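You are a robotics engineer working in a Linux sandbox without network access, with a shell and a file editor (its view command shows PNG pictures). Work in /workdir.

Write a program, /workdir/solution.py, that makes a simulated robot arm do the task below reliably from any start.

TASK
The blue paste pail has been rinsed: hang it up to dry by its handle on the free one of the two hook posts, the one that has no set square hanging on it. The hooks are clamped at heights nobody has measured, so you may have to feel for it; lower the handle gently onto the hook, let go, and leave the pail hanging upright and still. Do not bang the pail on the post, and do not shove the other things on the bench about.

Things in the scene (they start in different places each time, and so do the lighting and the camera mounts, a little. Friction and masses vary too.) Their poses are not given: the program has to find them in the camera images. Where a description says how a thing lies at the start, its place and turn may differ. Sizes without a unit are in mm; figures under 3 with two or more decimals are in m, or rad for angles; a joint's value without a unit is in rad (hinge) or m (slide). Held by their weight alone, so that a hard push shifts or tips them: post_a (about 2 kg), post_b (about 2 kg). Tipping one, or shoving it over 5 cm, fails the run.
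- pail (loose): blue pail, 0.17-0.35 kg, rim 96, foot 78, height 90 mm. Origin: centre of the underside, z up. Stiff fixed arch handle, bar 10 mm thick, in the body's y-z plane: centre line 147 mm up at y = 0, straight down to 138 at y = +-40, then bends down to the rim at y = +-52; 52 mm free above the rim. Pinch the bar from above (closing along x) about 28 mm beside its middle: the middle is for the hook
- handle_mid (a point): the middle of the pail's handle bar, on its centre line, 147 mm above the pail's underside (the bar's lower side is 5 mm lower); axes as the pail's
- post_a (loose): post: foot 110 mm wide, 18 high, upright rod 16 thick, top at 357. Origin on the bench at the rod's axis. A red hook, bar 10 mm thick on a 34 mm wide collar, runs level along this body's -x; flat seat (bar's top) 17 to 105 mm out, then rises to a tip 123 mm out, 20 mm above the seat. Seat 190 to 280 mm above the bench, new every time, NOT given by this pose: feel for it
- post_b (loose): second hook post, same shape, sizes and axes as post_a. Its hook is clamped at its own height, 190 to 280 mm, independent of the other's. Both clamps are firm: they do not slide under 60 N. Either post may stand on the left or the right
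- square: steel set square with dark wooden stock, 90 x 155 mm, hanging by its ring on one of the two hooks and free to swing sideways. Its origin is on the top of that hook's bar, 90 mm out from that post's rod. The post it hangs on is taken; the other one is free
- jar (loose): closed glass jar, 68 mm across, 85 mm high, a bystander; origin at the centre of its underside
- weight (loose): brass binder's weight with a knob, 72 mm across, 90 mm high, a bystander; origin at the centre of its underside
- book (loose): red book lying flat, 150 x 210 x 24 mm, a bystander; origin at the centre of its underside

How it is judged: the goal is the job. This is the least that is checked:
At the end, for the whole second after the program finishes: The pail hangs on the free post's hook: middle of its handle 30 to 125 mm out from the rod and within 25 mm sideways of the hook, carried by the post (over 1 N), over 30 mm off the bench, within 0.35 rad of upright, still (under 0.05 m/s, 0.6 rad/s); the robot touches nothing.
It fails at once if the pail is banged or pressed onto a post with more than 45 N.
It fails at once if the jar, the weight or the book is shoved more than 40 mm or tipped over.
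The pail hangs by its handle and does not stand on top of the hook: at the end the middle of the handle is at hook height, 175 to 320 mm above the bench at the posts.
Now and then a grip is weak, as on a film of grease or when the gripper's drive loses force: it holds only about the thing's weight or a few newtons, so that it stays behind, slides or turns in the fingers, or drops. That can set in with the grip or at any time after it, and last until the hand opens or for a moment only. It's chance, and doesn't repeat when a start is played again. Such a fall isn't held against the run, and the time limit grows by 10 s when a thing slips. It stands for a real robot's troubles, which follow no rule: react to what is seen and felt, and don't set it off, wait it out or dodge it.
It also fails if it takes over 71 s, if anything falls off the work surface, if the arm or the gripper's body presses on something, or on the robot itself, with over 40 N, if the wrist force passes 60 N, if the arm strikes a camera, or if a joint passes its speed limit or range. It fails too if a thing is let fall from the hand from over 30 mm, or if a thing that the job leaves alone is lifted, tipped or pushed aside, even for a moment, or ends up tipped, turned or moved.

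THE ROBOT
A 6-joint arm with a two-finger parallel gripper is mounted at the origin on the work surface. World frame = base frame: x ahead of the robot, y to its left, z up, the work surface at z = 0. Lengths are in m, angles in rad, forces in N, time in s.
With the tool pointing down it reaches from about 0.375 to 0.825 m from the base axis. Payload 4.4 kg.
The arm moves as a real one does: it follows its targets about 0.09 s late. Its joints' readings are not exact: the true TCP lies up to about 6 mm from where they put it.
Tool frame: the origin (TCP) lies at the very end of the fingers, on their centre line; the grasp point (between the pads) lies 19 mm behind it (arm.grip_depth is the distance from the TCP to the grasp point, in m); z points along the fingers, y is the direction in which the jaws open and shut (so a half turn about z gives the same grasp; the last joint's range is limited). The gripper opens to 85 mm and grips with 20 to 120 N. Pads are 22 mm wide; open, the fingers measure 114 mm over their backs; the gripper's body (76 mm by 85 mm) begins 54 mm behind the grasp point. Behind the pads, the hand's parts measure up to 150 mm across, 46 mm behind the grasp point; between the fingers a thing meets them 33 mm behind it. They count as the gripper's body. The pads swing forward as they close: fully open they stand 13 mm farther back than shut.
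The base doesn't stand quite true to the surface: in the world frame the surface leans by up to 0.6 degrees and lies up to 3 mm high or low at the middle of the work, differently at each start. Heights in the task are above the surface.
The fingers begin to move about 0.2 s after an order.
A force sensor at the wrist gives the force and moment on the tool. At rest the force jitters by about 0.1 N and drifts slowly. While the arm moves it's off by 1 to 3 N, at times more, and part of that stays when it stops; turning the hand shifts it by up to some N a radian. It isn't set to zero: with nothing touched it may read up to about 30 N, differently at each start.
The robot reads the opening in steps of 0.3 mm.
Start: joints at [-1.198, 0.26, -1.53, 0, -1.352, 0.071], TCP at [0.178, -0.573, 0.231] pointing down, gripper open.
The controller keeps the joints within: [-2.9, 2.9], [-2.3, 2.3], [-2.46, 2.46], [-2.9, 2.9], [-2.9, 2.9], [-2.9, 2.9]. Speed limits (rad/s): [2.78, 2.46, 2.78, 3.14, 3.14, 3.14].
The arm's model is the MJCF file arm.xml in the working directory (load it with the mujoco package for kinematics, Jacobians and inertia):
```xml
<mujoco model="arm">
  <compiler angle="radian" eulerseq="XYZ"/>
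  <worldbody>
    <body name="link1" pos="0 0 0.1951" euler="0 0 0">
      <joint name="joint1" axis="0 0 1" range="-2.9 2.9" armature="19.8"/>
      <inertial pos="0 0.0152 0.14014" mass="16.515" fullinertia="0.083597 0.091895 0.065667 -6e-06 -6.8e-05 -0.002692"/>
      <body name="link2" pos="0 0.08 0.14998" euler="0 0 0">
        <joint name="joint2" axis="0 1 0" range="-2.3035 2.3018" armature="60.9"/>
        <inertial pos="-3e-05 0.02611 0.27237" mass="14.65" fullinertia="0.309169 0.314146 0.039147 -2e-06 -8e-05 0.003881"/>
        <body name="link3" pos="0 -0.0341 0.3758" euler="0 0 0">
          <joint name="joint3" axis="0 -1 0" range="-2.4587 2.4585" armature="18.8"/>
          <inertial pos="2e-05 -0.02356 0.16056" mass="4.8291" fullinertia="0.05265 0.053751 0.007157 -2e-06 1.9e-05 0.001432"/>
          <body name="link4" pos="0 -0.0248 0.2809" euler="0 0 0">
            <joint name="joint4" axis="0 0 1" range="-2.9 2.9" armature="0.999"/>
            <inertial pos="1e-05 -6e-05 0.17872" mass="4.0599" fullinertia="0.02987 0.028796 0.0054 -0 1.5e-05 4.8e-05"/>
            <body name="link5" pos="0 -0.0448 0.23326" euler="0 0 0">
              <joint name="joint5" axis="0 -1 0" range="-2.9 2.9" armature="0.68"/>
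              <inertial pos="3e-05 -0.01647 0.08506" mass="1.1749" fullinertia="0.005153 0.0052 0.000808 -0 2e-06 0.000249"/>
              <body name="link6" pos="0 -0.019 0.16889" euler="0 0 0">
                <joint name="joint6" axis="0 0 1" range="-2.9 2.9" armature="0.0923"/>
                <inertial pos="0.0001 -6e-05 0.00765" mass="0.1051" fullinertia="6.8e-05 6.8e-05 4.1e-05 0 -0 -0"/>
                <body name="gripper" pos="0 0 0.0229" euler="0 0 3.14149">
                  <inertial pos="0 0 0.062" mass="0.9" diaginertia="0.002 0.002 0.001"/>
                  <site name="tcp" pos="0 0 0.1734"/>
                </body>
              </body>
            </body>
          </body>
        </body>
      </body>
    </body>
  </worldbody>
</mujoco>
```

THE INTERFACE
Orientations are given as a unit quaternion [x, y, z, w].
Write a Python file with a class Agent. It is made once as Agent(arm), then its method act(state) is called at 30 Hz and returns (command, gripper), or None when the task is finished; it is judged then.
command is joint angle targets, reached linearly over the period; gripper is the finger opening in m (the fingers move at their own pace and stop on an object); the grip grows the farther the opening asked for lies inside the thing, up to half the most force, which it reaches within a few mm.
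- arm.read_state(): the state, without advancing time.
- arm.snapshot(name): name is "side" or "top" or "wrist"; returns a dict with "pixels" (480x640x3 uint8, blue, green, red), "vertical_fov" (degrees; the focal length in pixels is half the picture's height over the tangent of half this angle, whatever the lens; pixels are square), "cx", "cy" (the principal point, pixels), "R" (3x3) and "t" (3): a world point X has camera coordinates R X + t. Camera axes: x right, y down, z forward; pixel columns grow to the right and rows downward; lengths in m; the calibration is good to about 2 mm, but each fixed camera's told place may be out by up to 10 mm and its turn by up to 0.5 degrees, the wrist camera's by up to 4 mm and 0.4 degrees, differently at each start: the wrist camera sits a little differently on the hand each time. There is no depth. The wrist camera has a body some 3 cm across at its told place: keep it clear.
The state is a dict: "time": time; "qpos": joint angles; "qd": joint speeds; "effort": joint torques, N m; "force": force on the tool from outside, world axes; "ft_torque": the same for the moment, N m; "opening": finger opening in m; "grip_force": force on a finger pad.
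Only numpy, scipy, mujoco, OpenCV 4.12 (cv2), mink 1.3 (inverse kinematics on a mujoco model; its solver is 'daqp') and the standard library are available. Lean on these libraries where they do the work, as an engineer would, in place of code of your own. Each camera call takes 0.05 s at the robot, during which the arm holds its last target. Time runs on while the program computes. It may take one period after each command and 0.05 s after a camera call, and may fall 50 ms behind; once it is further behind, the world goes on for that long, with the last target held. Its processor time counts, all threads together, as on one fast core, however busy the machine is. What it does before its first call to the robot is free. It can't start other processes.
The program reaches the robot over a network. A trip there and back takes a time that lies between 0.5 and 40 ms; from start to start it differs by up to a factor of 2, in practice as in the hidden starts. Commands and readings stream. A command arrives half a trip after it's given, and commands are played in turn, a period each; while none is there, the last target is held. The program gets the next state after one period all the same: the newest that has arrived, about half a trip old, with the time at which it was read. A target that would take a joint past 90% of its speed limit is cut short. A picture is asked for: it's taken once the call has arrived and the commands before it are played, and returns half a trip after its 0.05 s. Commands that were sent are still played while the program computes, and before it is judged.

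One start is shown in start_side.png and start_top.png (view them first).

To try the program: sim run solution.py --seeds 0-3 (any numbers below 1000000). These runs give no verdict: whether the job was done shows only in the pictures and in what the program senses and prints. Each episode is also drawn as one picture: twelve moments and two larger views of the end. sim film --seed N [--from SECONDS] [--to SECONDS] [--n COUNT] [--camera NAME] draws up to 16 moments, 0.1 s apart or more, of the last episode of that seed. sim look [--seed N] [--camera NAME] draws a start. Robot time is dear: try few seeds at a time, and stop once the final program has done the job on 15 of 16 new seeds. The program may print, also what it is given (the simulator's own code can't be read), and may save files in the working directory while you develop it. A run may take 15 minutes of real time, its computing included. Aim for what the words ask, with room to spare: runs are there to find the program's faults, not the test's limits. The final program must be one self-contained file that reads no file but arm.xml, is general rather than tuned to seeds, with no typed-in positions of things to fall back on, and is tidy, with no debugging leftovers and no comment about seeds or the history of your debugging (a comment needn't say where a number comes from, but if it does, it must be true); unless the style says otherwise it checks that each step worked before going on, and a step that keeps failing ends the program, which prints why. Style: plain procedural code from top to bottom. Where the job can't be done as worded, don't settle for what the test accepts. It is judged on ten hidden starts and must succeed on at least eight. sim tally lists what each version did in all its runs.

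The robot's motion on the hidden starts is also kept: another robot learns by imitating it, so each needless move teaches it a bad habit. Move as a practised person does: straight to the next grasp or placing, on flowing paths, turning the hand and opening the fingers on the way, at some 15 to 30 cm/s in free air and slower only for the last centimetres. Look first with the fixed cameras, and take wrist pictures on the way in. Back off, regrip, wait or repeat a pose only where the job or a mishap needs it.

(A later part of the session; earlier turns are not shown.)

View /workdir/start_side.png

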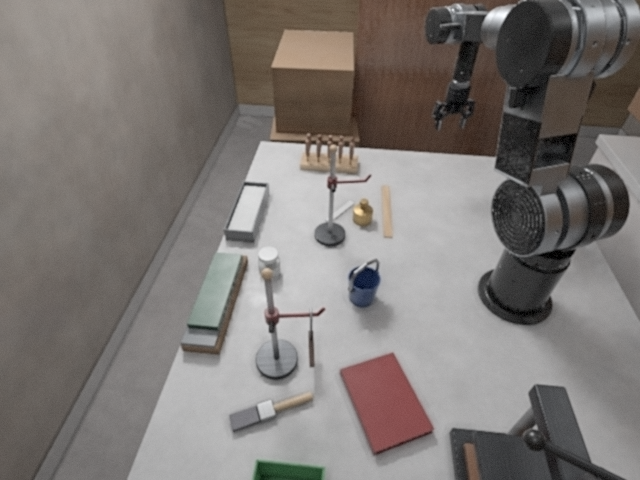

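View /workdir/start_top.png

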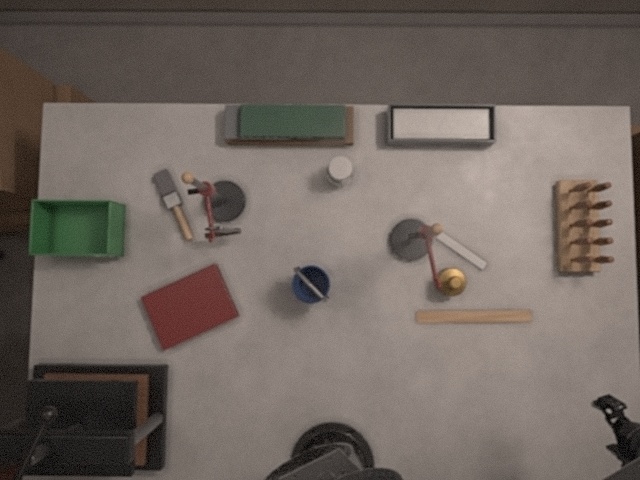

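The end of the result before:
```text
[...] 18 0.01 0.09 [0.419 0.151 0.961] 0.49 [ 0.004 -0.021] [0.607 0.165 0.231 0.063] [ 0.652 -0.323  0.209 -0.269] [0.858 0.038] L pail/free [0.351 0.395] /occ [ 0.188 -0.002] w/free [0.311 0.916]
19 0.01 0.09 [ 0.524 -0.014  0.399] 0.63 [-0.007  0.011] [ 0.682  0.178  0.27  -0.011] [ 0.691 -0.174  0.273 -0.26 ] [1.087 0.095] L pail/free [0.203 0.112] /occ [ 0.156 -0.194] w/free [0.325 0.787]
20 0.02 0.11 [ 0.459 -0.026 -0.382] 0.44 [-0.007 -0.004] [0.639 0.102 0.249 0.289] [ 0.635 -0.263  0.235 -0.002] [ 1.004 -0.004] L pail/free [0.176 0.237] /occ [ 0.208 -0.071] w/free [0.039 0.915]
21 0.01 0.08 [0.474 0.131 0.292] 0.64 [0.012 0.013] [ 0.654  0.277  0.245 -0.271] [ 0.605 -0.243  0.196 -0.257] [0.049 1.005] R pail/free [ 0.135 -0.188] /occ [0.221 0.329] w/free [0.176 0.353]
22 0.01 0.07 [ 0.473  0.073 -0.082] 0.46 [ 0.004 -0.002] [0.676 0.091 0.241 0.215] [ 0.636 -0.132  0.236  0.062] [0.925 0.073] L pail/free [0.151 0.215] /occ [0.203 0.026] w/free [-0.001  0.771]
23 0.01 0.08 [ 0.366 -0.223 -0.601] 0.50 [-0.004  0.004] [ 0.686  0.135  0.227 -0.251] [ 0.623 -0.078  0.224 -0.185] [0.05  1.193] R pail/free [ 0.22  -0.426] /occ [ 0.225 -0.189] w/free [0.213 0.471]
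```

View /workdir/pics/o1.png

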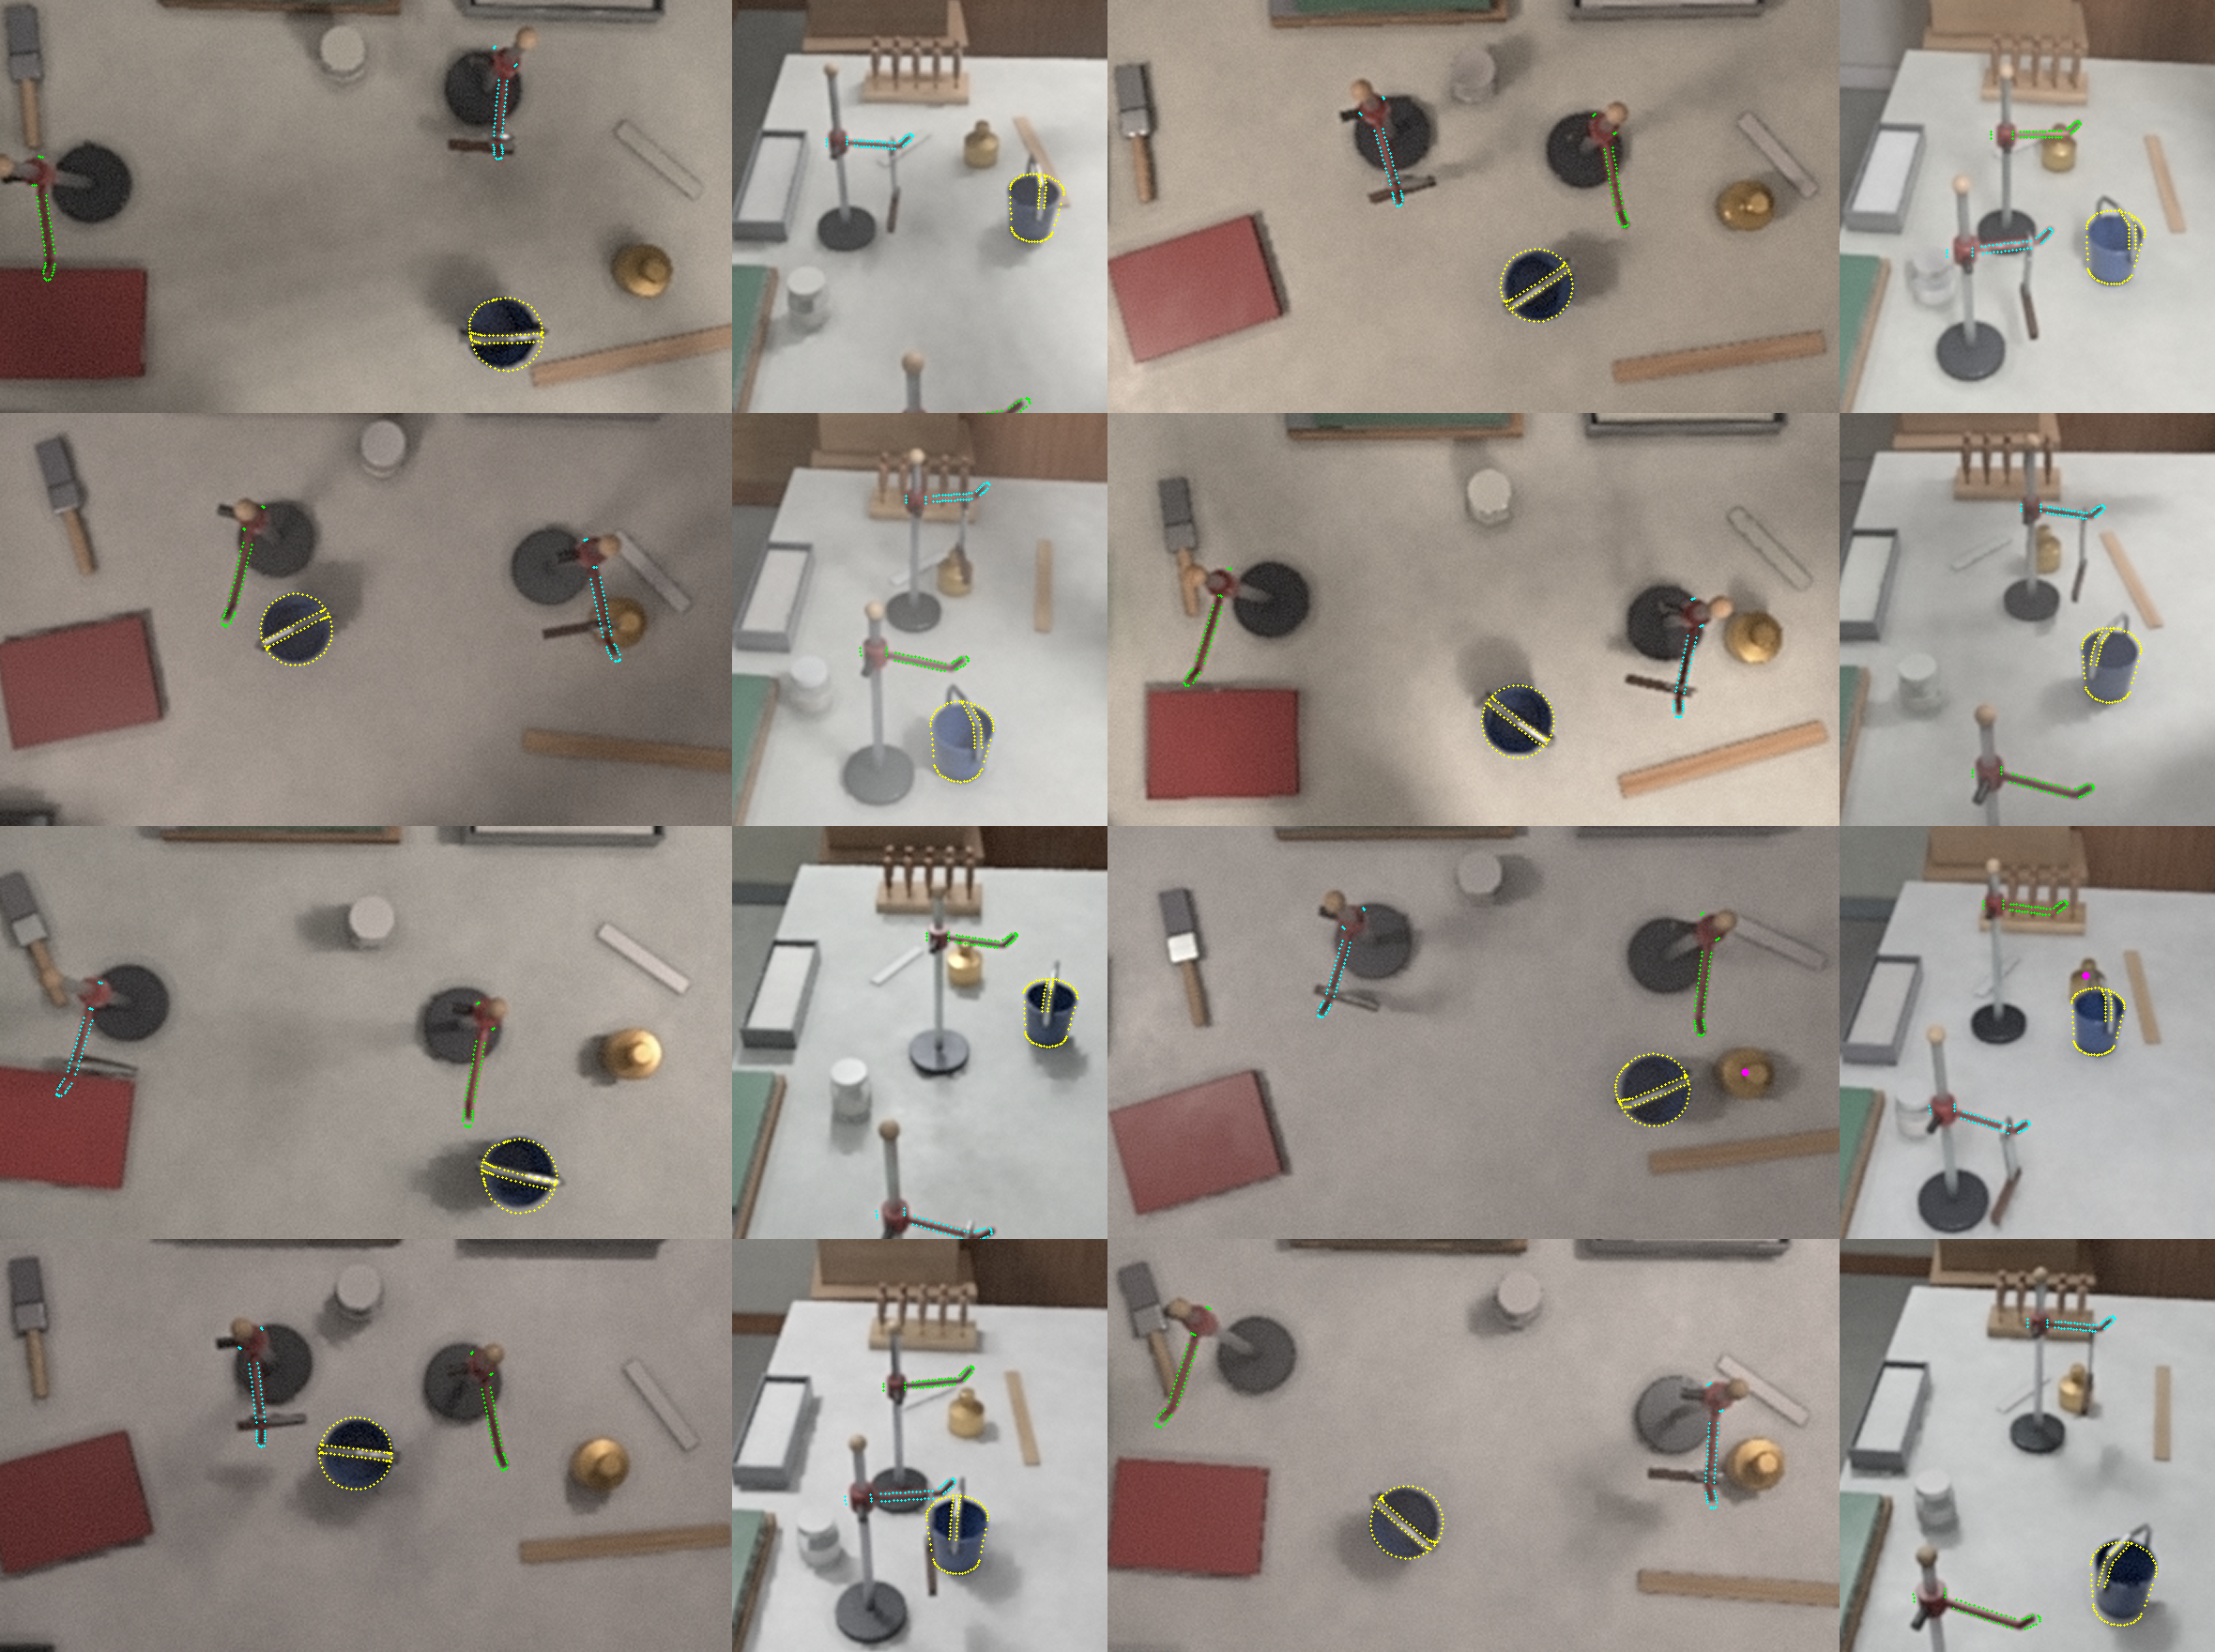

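```bash
cd /workdir; python - <<'E'
s=open('vis.py').read()
s=s.replace('''            "blue": (b - np.maximum(r, (r + g) / 2)) * scale,
            "red": (r - g - np.maximum(g - b, 0)) * scale,
            "yellow": (g - b - np.maximum(r - g, 0) / 2) * scale}''','''            "blue": b - np.maximum(r, (r + g) / 2),
            "red": r - g - np.maximum(g - b, 0),
            "yellow": np.minimum(r, g) - b - np.abs(r - g) / 2}''')
s=s.replace('''    total = b + g + r
    scale = 1 / (total + 0.2)
''','').replace('"grey": total / 3,','"grey": (b + g + r) / 3,')
s=s.replace('''def project(view''','''def purity(view, colour):
    """A colour measure as a share of the brightness: much the same in light and shade."""
    return view[colour] / (3 * view["grey"] + 0.2)


def project(view''')
s=s.replace('in_reach(top, top["blue"], RIM_Z)','in_reach(top, purity(top, "blue"), RIM_Z)')
s=s.replace('sample(top["blue"], project(top, lines))','sample(blue, project(top, lines))')
s=s.replace('np.maximum(view["red"], 0)','np.maximum(purity(view, "red"), 0)')
s=s.replace('''cv2.blur(top["yellow"], (3, 3))''','''cv2.blur(purity(top, "yellow"), (3, 3))''').replace('yellow - 2 * np.maximum(top["blue"] + 0.05, 0)','yellow')
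s=s.replace('max(0.012, 0.3','max(0.025, 0.3')
open('vis.py','w').write(s)
s=open('t1.py').read()
s=s.replace("rel(w,f) if","rel(w,hooks[1]) if")
open('t1.py','w').write(s)
E
python t1.py 0 24
```

View /workdir/pics/o1.png

```text
0 0.02 0.09 [0.481 0.117 0.152] 0.83 [0.011 0.003] [ 0.689  0.216  0.272 -0.296] [ 0.735 -0.088  0.253  0.113] [0.062 1.118] R pail/free [ 0.169 -0.155] /occ [0.229 0.232] w/free [ 0.241 -0.25 ]
1 0.01 0.09 [ 0.505 -0.009  0.119] 0.80 [-0.009  0.016] [ 0.591  0.313  0.255 -0.06 ] [ 0.57  -0.205  0.188  0.294] [1.191 0.033] L pail/free [0.005 0.206] /occ [ 0.067 -0.327] w/free [ 0.069 -0.1  ]
2 0.01 0.08 [ 0.473 -0.04  -0.246] 0.69 [ 0.001 -0.009] [ 0.7    0.133  0.25  -0.231] [ 0.723 -0.156  0.233 -0.297] [0.04  0.771] R pail/free [ 0.182 -0.221] /occ [0.273 0.038] w/free [ 0.128 -0.255]
3 0.01 0.07 [ 0.48  -0.075  0.358] 0.77 [ 0.004 -0.   ] [ 0.576  0.272  0.218 -0.205] [ 0.656 -0.174  0.196  0.019] [0.832 0.009] L pail/free [0.174 0.103] /occ [ 0.023 -0.36 ] w/free [ 0.198 -0.192]
4 0.01 0.08 [ 0.539 -0.022  0.787] 0.63 [-0.007  0.003] [ 0.704  0.184  0.235 -0.273] [ 0.674 -0.311  0.266 -0.202] [0.07 1.04] R pail/free [ 0.103 -0.242] /occ [0.19  0.256] w/free [ 0.18  -0.054]
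5 0.01 0.08 [ 0.417 -0.088  0.232] 0.82 [0.    0.004] [ 0.664  0.205  0.245 -0.285] [ 0.669 -0.232  0.272 -0.136] [0.945 0.023] L pail/free [0.269 0.109] /occ [ 0.155 -0.35 ] w/free [ 0.178 -0.148]
6 0.01 0.09 [ 0.451 -0.136  0.738] 0.12 [0.001 0.004] [ 0.653  0.3    0.192 -0.06 ] [ 0.7   -0.121  0.188 -0.114] [0.029 0.967] R pail/free [ 0.176 -0.447] /occ [ 0.246 -0.043] w/free [ 0.175 -0.222]
7 0.01 0.08 [ 0.481 -0.148 -0.287] 0.66 [-0.002  0.001] [0.593 0.337 0.214 0.193] [ 0.633 -0.098  0.225 -0.178] [ 1.234 -0.004] L pail/free [ 0.141 -0.076] /occ [ 0.203 -0.454] w/free [ 0.148 -0.284]
8 0.01 0.07 [ 0.39  -0.198 -0.094] 0.64 [0.004 0.015] [0.582 0.376 0.226 0.162] [ 0.734 -0.179  0.212 -0.089] [-0.018  0.868] R pail/free [ 0.283 -0.536] /occ [ 0.341 -0.05 ] w/free [ 0.236 -0.241]
9 0.01 0.09 [ 0.466 -0.073  0.554] 0.71 [ 0.008 -0.006] [0.692 0.128 0.223 0.254] [ 0.659 -0.153  0.214  0.147] [0.969 0.052] L pail/free [0.179 0.108] /occ [ 0.269 -0.138] w/free [ 0.124 -0.201]
10 0.01 0.08 [0.52  0.092 0.395] 0.71 [ 0.003 -0.007] [ 0.651  0.126  0.273 -0.205] [ 0.621 -0.267  0.258  0.207] [0.054 0.799] R pail/free [ 0.121 -0.061] /occ [0.025 0.372] w/free [ 0.1   -0.083]
11 0.01 0.09 [ 0.418 -0.04  -0.516] 0.70 [-0.02   0.004] [ 0.588  0.316  0.243 -0.279] [ 0.549 -0.249  0.223 -0.219] [0.036 1.098] R pail/free [ 0.065 -0.389] /occ [0.173 0.175] w/free [-0.003 -0.119]
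12 0.01 0.07 [ 0.376 -0.198 -0.252] 0.60 [-0.005  0.017] [ 0.601  0.34   0.177 -0.265] [ 0.574 -0.136  0.261 -0.211] [0.673 0.016] L pail/free [ 0.181 -0.102] /occ [ 0.076 -0.578] w/free [-0.007 -0.231]
13 0.01 0.07 [ 0.481 -0.227  0.432] 0.66 [0.014 0.015] [ 0.701  0.16   0.21  -0.294] [ 0.675 -0.263  0.273 -0.15 ] [0.717 0.027] L pail/free [0.197 0.007] /occ [ 0.098 -0.433] w/free [ 0.158 -0.122]
14 0.01 0.08 [0.523 0.014 0.008] 0.67 [-0.01   0.013] [0.651 0.142 0.253 0.143] [ 0.632 -0.129  0.237  0.214] [0.973 0.027] L pail/free [0.076 0.163] /occ [ 0.145 -0.108] w/free [ 0.153 -0.161]
15 0.01 0.08 [ 0.444  0.115 -0.753] 0.38 [ 0.007 -0.002] [ 0.682  0.339  0.278 -0.262] [ 0.601 -0.262  0.255 -0.075] [0.109 0.916] R pail/free [ 0.172 -0.278] /occ [0.184 0.364] w/free [ 0.061 -0.108]
16 0.01 0.08 [ 0.521 -0.196  0.947] 0.75 [-0.012  0.014] [0.632 0.201 0.199 0.226] [ 0.715 -0.215  0.259 -0.113] [1.076 0.094] L pail/free [ 0.195 -0.004] /occ [ 0.197 -0.362] w/free [ 0.243 -0.193]
17 0.01 0.07 [ 0.479 -0.076  0.585] 0.42 [-0.007  0.022] [ 0.724  0.08   0.188 -0.063] [ 0.59  -0.261  0.211  0.067] [0.013 0.813] R pail/free [ 0.235 -0.172] /occ [0.099 0.192] w/free [ 0.15  -0.076]
18 0.01 0.07 [0.419 0.155 0.729] 0.66 [ 0.005 -0.008] [0.605 0.168 0.219 0.069] [ 0.653 -0.326  0.199 -0.264] [0.858 0.033] L pail/free [0.351 0.404] /occ [0.186 0.   ] w/free [ 0.194 -0.042]
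19 0.01 0.07 [ 0.527 -0.014  0.496] 0.77 [-0.003  0.012] [0.685 0.182 0.271 0.029] [ 0.694 -0.178  0.272 -0.269] [1.101 0.084] L pail/free [0.205 0.114] /occ [ 0.164 -0.191] w/free [ 0.174 -0.211]
20 0.01 0.07 [ 0.46  -0.022 -0.301] 0.54 [-0.01   0.003] [0.637 0.102 0.243 0.299] [ 0.632 -0.266  0.227 -0.006] [1.005 0.002] L pail/free [0.174 0.243] /occ [ 0.205 -0.066] w/free [ 0.182 -0.089]
21 0.01 0.07 [0.478 0.13  0.129] 0.66 [0.021 0.01 ] [ 0.662  0.276  0.246 -0.247] [ 0.608 -0.243  0.199 -0.254] [0.024 1.008] R pail/free [ 0.143 -0.187] /occ [0.219 0.328] w/free [ 0.147 -0.144]
22 0.01 0.08 [0.47  0.077 0.094] 0.68 [0.    0.002] [0.674 0.09  0.239 0.206] [ 0.634 -0.132  0.233  0.069] [0.945 0.109] L pail/free [0.149 0.219] /occ [0.202 0.028] w/free [ 0.114 -0.179]
23 0.01 0.08 [ 0.374 -0.218 -0.707] 0.68 [0.001 0.008] [ 0.691  0.136  0.223 -0.239] [ 0.627 -0.08   0.219 -0.191] [0.038 1.171] R pail/free [ 0.225 -0.419] /occ [ 0.223 -0.183] w/free [ 0.067 -0.261]
```

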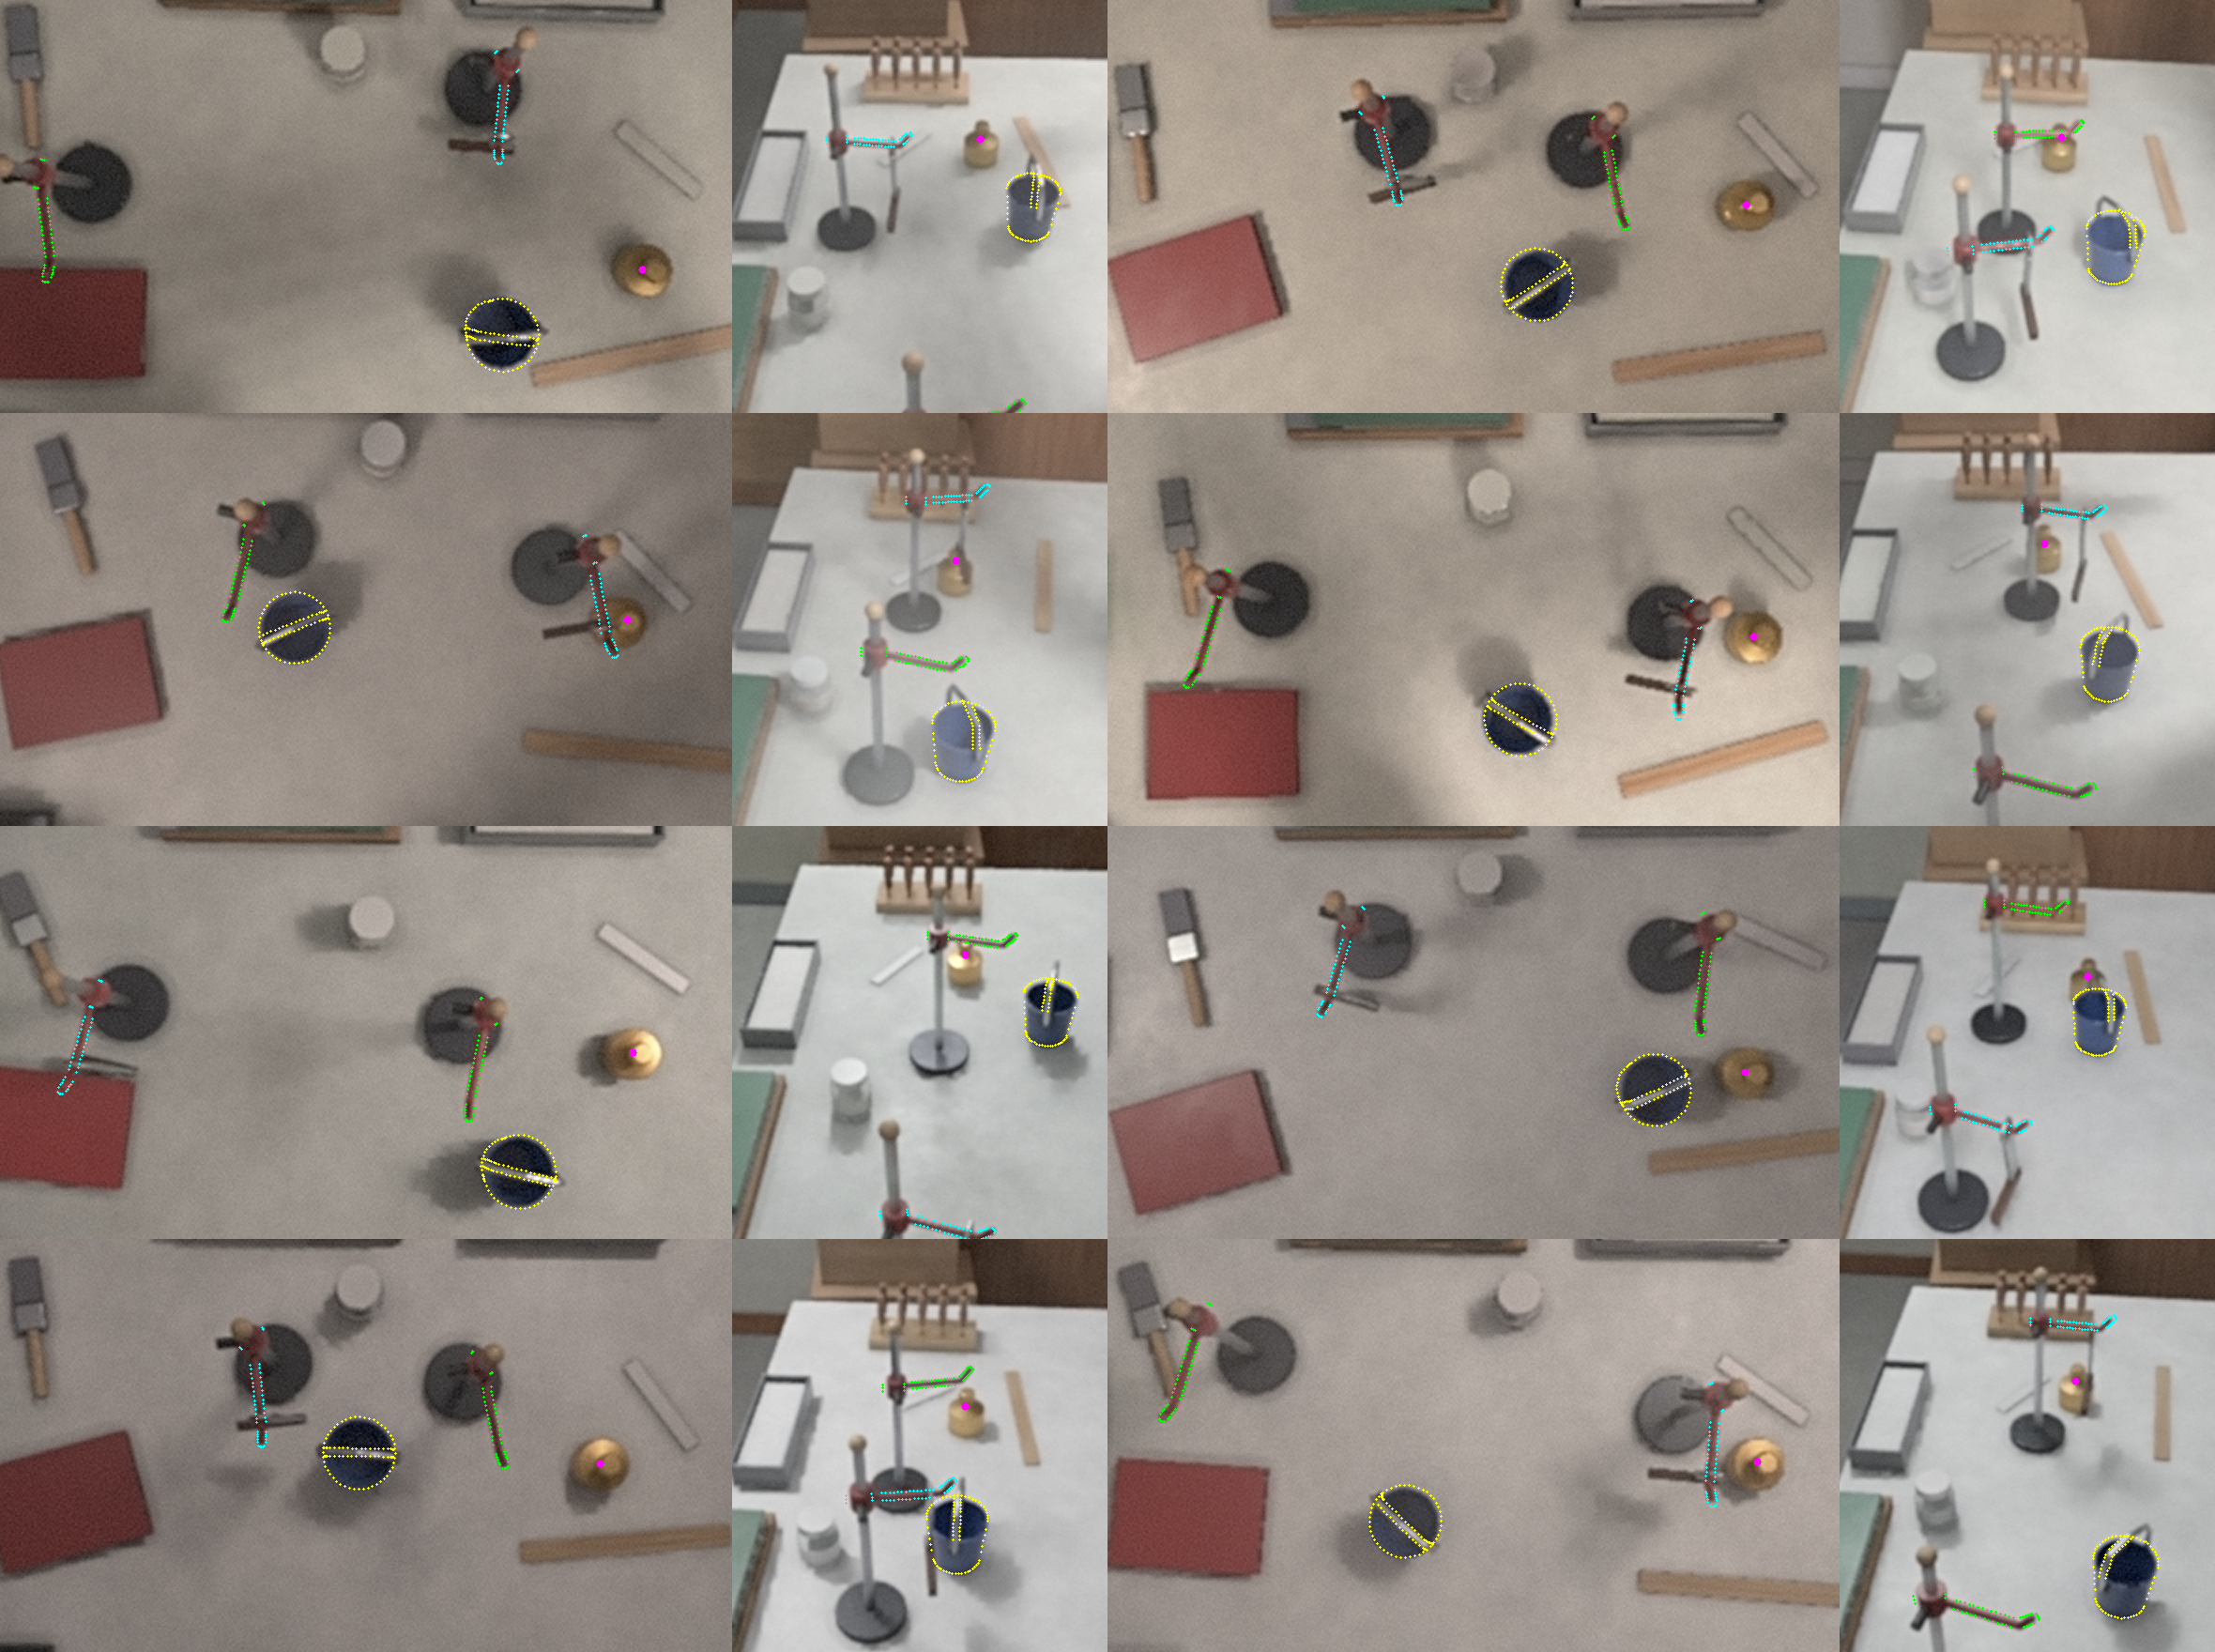

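```bash
cd /workdir; python - <<'E'
s=open('vis.py').read()
a=s.index('    b, g, r = (c *');b=s.index('def project(view')
s=s[:a]+'''    image = cv2.transform(image, np.diag(1 / bench))
    b, g, r = cv2.split(image)
    total = b + g + r
    scale = 1 / (total + 0.2)
    return {"R": R, "eye": -R.T @ t, "centre": np.array([shot["cx"], shot["cy"]]),
            "f": pixels.shape[0] / 2 / np.tan(np.radians(shot["vertical_fov"]) / 2),
            "image": image, "grey": total / 3,
            "blue": (b - np.maximum(r, (r + g) / 2)) * scale,
            "red": (r - g - np.maximum(g - b, 0)) * scale,
            "yellow": (np.minimum(r, g) - b - np.abs(r - g) / 2) * scale}


'''+s[b:]
s=s.replace('purity(top, "blue")','top["blue"]').replace('purity(view, "red")','view["red"]').replace('purity(top, "yellow")','top["yellow"]')
s=s.replace('''borderValue=outside)
    return values.reshape(pixels.shape[:-1])''','''borderValue=outside)
    return values.reshape(pixels.shape[:-1] + image.shape[2:])''')
a=s.index('def find_edges');b=s.index('def fit_outline')
s=s[:a]+'''def find_edges(view, colour, outline, reach):
    """Look across each outline point, up to `reach` pixels, for where the colour ends."""
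    points, outward, shown = outline
    pixel = project(view, points)
    normal = unit(project(view, points + 0.001 * outward) - pixel)
    steps = np.arange(-reach - 2, reach + 3)
    profile = sample(view[colour], pixel[:, None] + steps[:, None] * normal[:, None], np.nan)
    fall = np.nan_to_num(profile[:, :-4] + profile[:, 1:-3] - profile[:, 3:-1] - profile[:, 4:]) / 2
    best = np.argmax(fall * (1 - 0.4 * (steps[2:-2] / reach) ** 2), axis=1)
    each = np.arange(len(best))
    strength = fall[each, best]
    found = shown & (strength > max(0.015, 0.25 * np.percentile(strength * shown, 90)))
    # The whole contrast between inside and outside is sharper than the colour alone.
    pixel = pixel + steps[best + 2, None] * normal
    strip = sample(view["image"], pixel[:, None] + np.arange(-3, 5)[:, None] * normal[:, None])
    level = np.einsum("nsc,nc->ns", strip, strip[:, 2] - strip[:, 6])
    fall = level[:, :-2] - level[:, 2:]
    best = np.argmax(fall[:, 1:-1], axis=1) + 1
    before, peak, after = (fall[each, best + k] for k in (-1, 0, 1))
    fine = np.clip((after - before) / 2 / np.maximum(2 * peak - before - after, 1e-9), -1, 1)
    return pixel + (best - 2 + fine)[:, None] * normal, normal, found


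'''+s[b:]
open('vis.py','w').write(s)
E
python t1.py 0 24; python - <<'E'
from u import *
import mujoco
m=mujoco.MjModel.from_xml_path('arm.xml');d=mujoco.MjData(m)
D=load(0);d.qpos[:]=D['state']['qpos'];mujoco.mj_kinematics(m,d)
R=d.site_xmat[0].reshape(3,3);p=d.site_xpos[0];c=D['wrist']
print(R,p,R.T@(-c['R'].T@c['t']-p),c['R']@R)
E
```

View /workdir/pics/o0.png

```text
0 0.02 0.09 [0.481 0.113 0.201] 0.78 [ 0.011 -0.003] [ 0.688  0.214  0.276 -0.294] [ 0.734 -0.086  0.258  0.129] [0.061 1.11 ] R pail/free [ 0.169 -0.156] /occ [0.226 0.23 ] w/free [ 0.245 -0.248]
1 0.02 0.09 [ 0.507 -0.012  0.045] 0.70 [-0.005  0.012] [ 0.594  0.312  0.258 -0.046] [ 0.574 -0.204  0.193  0.279] [1.186 0.032] L pail/free [0.012 0.203] /occ [ 0.072 -0.328] w/free [ 0.072 -0.101]
2 0.01 0.08 [ 0.471 -0.043 -0.157] 0.82 [-0.005 -0.013] [ 0.697  0.13   0.252 -0.257] [ 0.719 -0.153  0.238 -0.288] [0.048 0.785] R pail/free [ 0.175 -0.225] /occ [0.269 0.035] w/free [ 0.125 -0.256]
3 0.01 0.07 [ 0.478 -0.078  0.372] 0.76 [ 0.002 -0.006] [ 0.573  0.271  0.223 -0.193] [ 0.654 -0.171  0.203  0.046] [0.834 0.015] L pail/free [0.171 0.102] /occ [ 0.025 -0.361] w/free [ 0.201 -0.19 ]
4 0.01 0.08 [ 0.54  -0.02   0.798] 0.81 [-0.007  0.   ] [ 0.705  0.184  0.235 -0.272] [ 0.676 -0.311  0.264 -0.194] [0.061 1.04 ] R pail/free [ 0.104 -0.24 ] /occ [0.189 0.259] w/free [ 0.183 -0.052]
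5 0.01 0.07 [ 0.416 -0.092  0.284] 0.80 [-0.001 -0.004] [ 0.661  0.203  0.253 -0.29 ] [ 0.667 -0.231  0.278 -0.128] [0.948 0.033] L pail/free [0.267 0.106] /occ [ 0.151 -0.353] w/free [ 0.177 -0.148]
6 0.01 0.07 [ 0.45  -0.143  0.771] 0.86 [-0.001 -0.006] [ 0.651  0.296  0.201 -0.068] [ 0.699 -0.12   0.196 -0.115] [0.031 0.967] R pail/free [ 0.17  -0.452] /occ [ 0.244 -0.052] w/free [ 0.174 -0.223]
7 0.01 0.10 [ 0.48  -0.151 -0.195] 0.78 [-0.004 -0.007] [0.592 0.334 0.22  0.189] [ 0.631 -0.096  0.233 -0.167] [1.235 0.001] L pail/free [ 0.14  -0.079] /occ [ 0.201 -0.455] w/free [ 0.149 -0.284]
8 0.01 0.10 [ 0.392 -0.199  0.126] 0.69 [0.007 0.008] [0.584 0.376 0.232 0.178] [ 0.738 -0.18   0.212 -0.111] [-0.017  0.859] R pail/free [ 0.291 -0.531] /occ [ 0.342 -0.057] w/free [ 0.234 -0.246]
9 0.01 0.10 [ 0.465 -0.078  0.571] 0.83 [ 0.008 -0.016] [0.692 0.128 0.231 0.263] [ 0.66  -0.149  0.222  0.176] [0.967 0.084] L pail/free [0.179 0.105] /occ [ 0.272 -0.139] w/free [ 0.132 -0.201]
10 0.01 0.10 [0.52  0.089 0.475] 0.91 [ 0.004 -0.011] [ 0.653  0.125  0.275 -0.208] [ 0.623 -0.266  0.263  0.214] [0.045 0.799] R pail/free [ 0.123 -0.062] /occ [0.026 0.368] w/free [ 0.103 -0.083]
11 0.01 0.10 [ 0.418 -0.035 -0.61 ] 0.83 [-0.022  0.002] [ 0.588  0.316  0.244 -0.279] [ 0.552 -0.251  0.224 -0.243] [0.035 1.083] R pail/free [ 0.067 -0.384] /occ [0.182 0.178] w/free [-0.003 -0.117]
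12 0.01 0.10 [ 0.376 -0.193 -0.206] 0.63 [-0.005  0.014] [ 0.602  0.34   0.179 -0.27 ] [ 0.575 -0.134  0.263 -0.205] [0.673 0.014] L pail/free [ 0.182 -0.099] /occ [ 0.075 -0.574] w/free [-0.006 -0.234]
13 0.01 0.10 [ 0.481 -0.23   0.404] 0.80 [0.014 0.007] [ 0.701  0.156  0.215 -0.31 ] [ 0.675 -0.262  0.281 -0.144] [0.722 0.027] L pail/free [0.196 0.004] /occ [ 0.092 -0.435] w/free [ 0.158 -0.122]
14 0.01 0.11 [ 0.522  0.016 -0.069] 0.80 [-0.01   0.009] [0.654 0.139 0.254 0.11 ] [ 0.629 -0.127  0.241  0.226] [1.006 0.026] L pail/free [0.072 0.164] /occ [ 0.144 -0.108] w/free [ 0.153 -0.162]
15 0.01 0.10 [ 0.443  0.116 -0.703] 0.86 [ 0.003 -0.004] [ 0.677  0.338  0.28  -0.283] [ 0.6   -0.261  0.254 -0.07 ] [0.115 0.923] R pail/free [ 0.163 -0.279] /occ [0.183 0.365] w/free [ 0.06  -0.109]
16 0.01 0.10 [ 0.519 -0.194  0.791] 0.75 [-0.015  0.008] [0.632 0.198 0.202 0.196] [ 0.713 -0.213  0.264 -0.12 ] [1.087 0.106] L pail/free [ 0.195 -0.005] /occ [ 0.187 -0.363] w/free [ 0.24  -0.196]
17 0.01 0.10 [ 0.478 -0.08   0.585] 0.81 [-0.007  0.017] [ 0.724  0.08   0.192 -0.062] [ 0.593 -0.26   0.216  0.07 ] [0.01  0.806] R pail/free [ 0.236 -0.174] /occ [0.101 0.188] w/free [ 0.152 -0.076]
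18 0.01 0.10 [0.419 0.155 0.925] 0.70 [ 0.005 -0.011] [0.606 0.167 0.22  0.064] [ 0.654 -0.324  0.199 -0.25 ] [0.86  0.023] L pail/free [0.346 0.406] /occ [ 0.187 -0.   ] w/free [ 0.195 -0.041]
19 0.01 0.10 [ 0.524 -0.011  0.416] 0.83 [-0.003  0.01 ] [0.683 0.181 0.272 0.021] [ 0.694 -0.176  0.272 -0.267] [1.097 0.089] L pail/free [0.207 0.114] /occ [ 0.163 -0.189] w/free [ 0.174 -0.212]
20 0.01 0.10 [ 0.458 -0.022 -0.406] 0.85 [-0.012 -0.004] [0.635 0.101 0.247 0.288] [ 0.634 -0.264  0.233 -0.014] [0.991 0.   ] L pail/free [0.179 0.24 ] /occ [ 0.205 -0.067] w/free [ 0.182 -0.092]
21 0.01 0.11 [0.476 0.131 0.251] 0.85 [0.016 0.008] [ 0.655  0.277  0.248 -0.247] [ 0.607 -0.241  0.2   -0.242] [0.053 1.011] R pail/free [ 0.138 -0.185] /occ [0.216 0.33 ] w/free [ 0.147 -0.143]
22 0.01 0.10 [ 0.471  0.076 -0.085] 0.74 [ 0.002 -0.004] [0.673 0.09  0.246 0.208] [ 0.633 -0.129  0.239  0.097] [0.943 0.08 ] L pail/free [0.142 0.219] /occ [0.201 0.028] w/free [ 0.119 -0.179]
23 0.01 0.11 [ 0.37  -0.22  -0.521] 0.70 [-0.004  0.001] [ 0.69   0.135  0.231 -0.233] [ 0.621 -0.078  0.225 -0.186] [0.061 1.183] R pail/free [ 0.229 -0.42 ] /occ [ 0.22  -0.186] w/free [ 0.062 -0.261]
[[ 2.97227543e-01 -9.54806625e-01 -3.12107703e-04]
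 [-9.54806092e-01 -2.97227707e-01  1.00817082e-03]
 [-1.05537523e-03 -1.65379838e-06 -9.99999443e-01]] [ 0.17823525 -0.5725794   0.23072587] [ 0.0744236  -0.00191147 -0.14237168] [[-3.35347019e-04  9.99999641e-01 -7.77548339e-04]
 [-9.56893498e-01 -5.46721567e-04 -2.90438520e-01]
 [-2.90438841e-01  6.46633259e-04  9.56893339e-01]]
```

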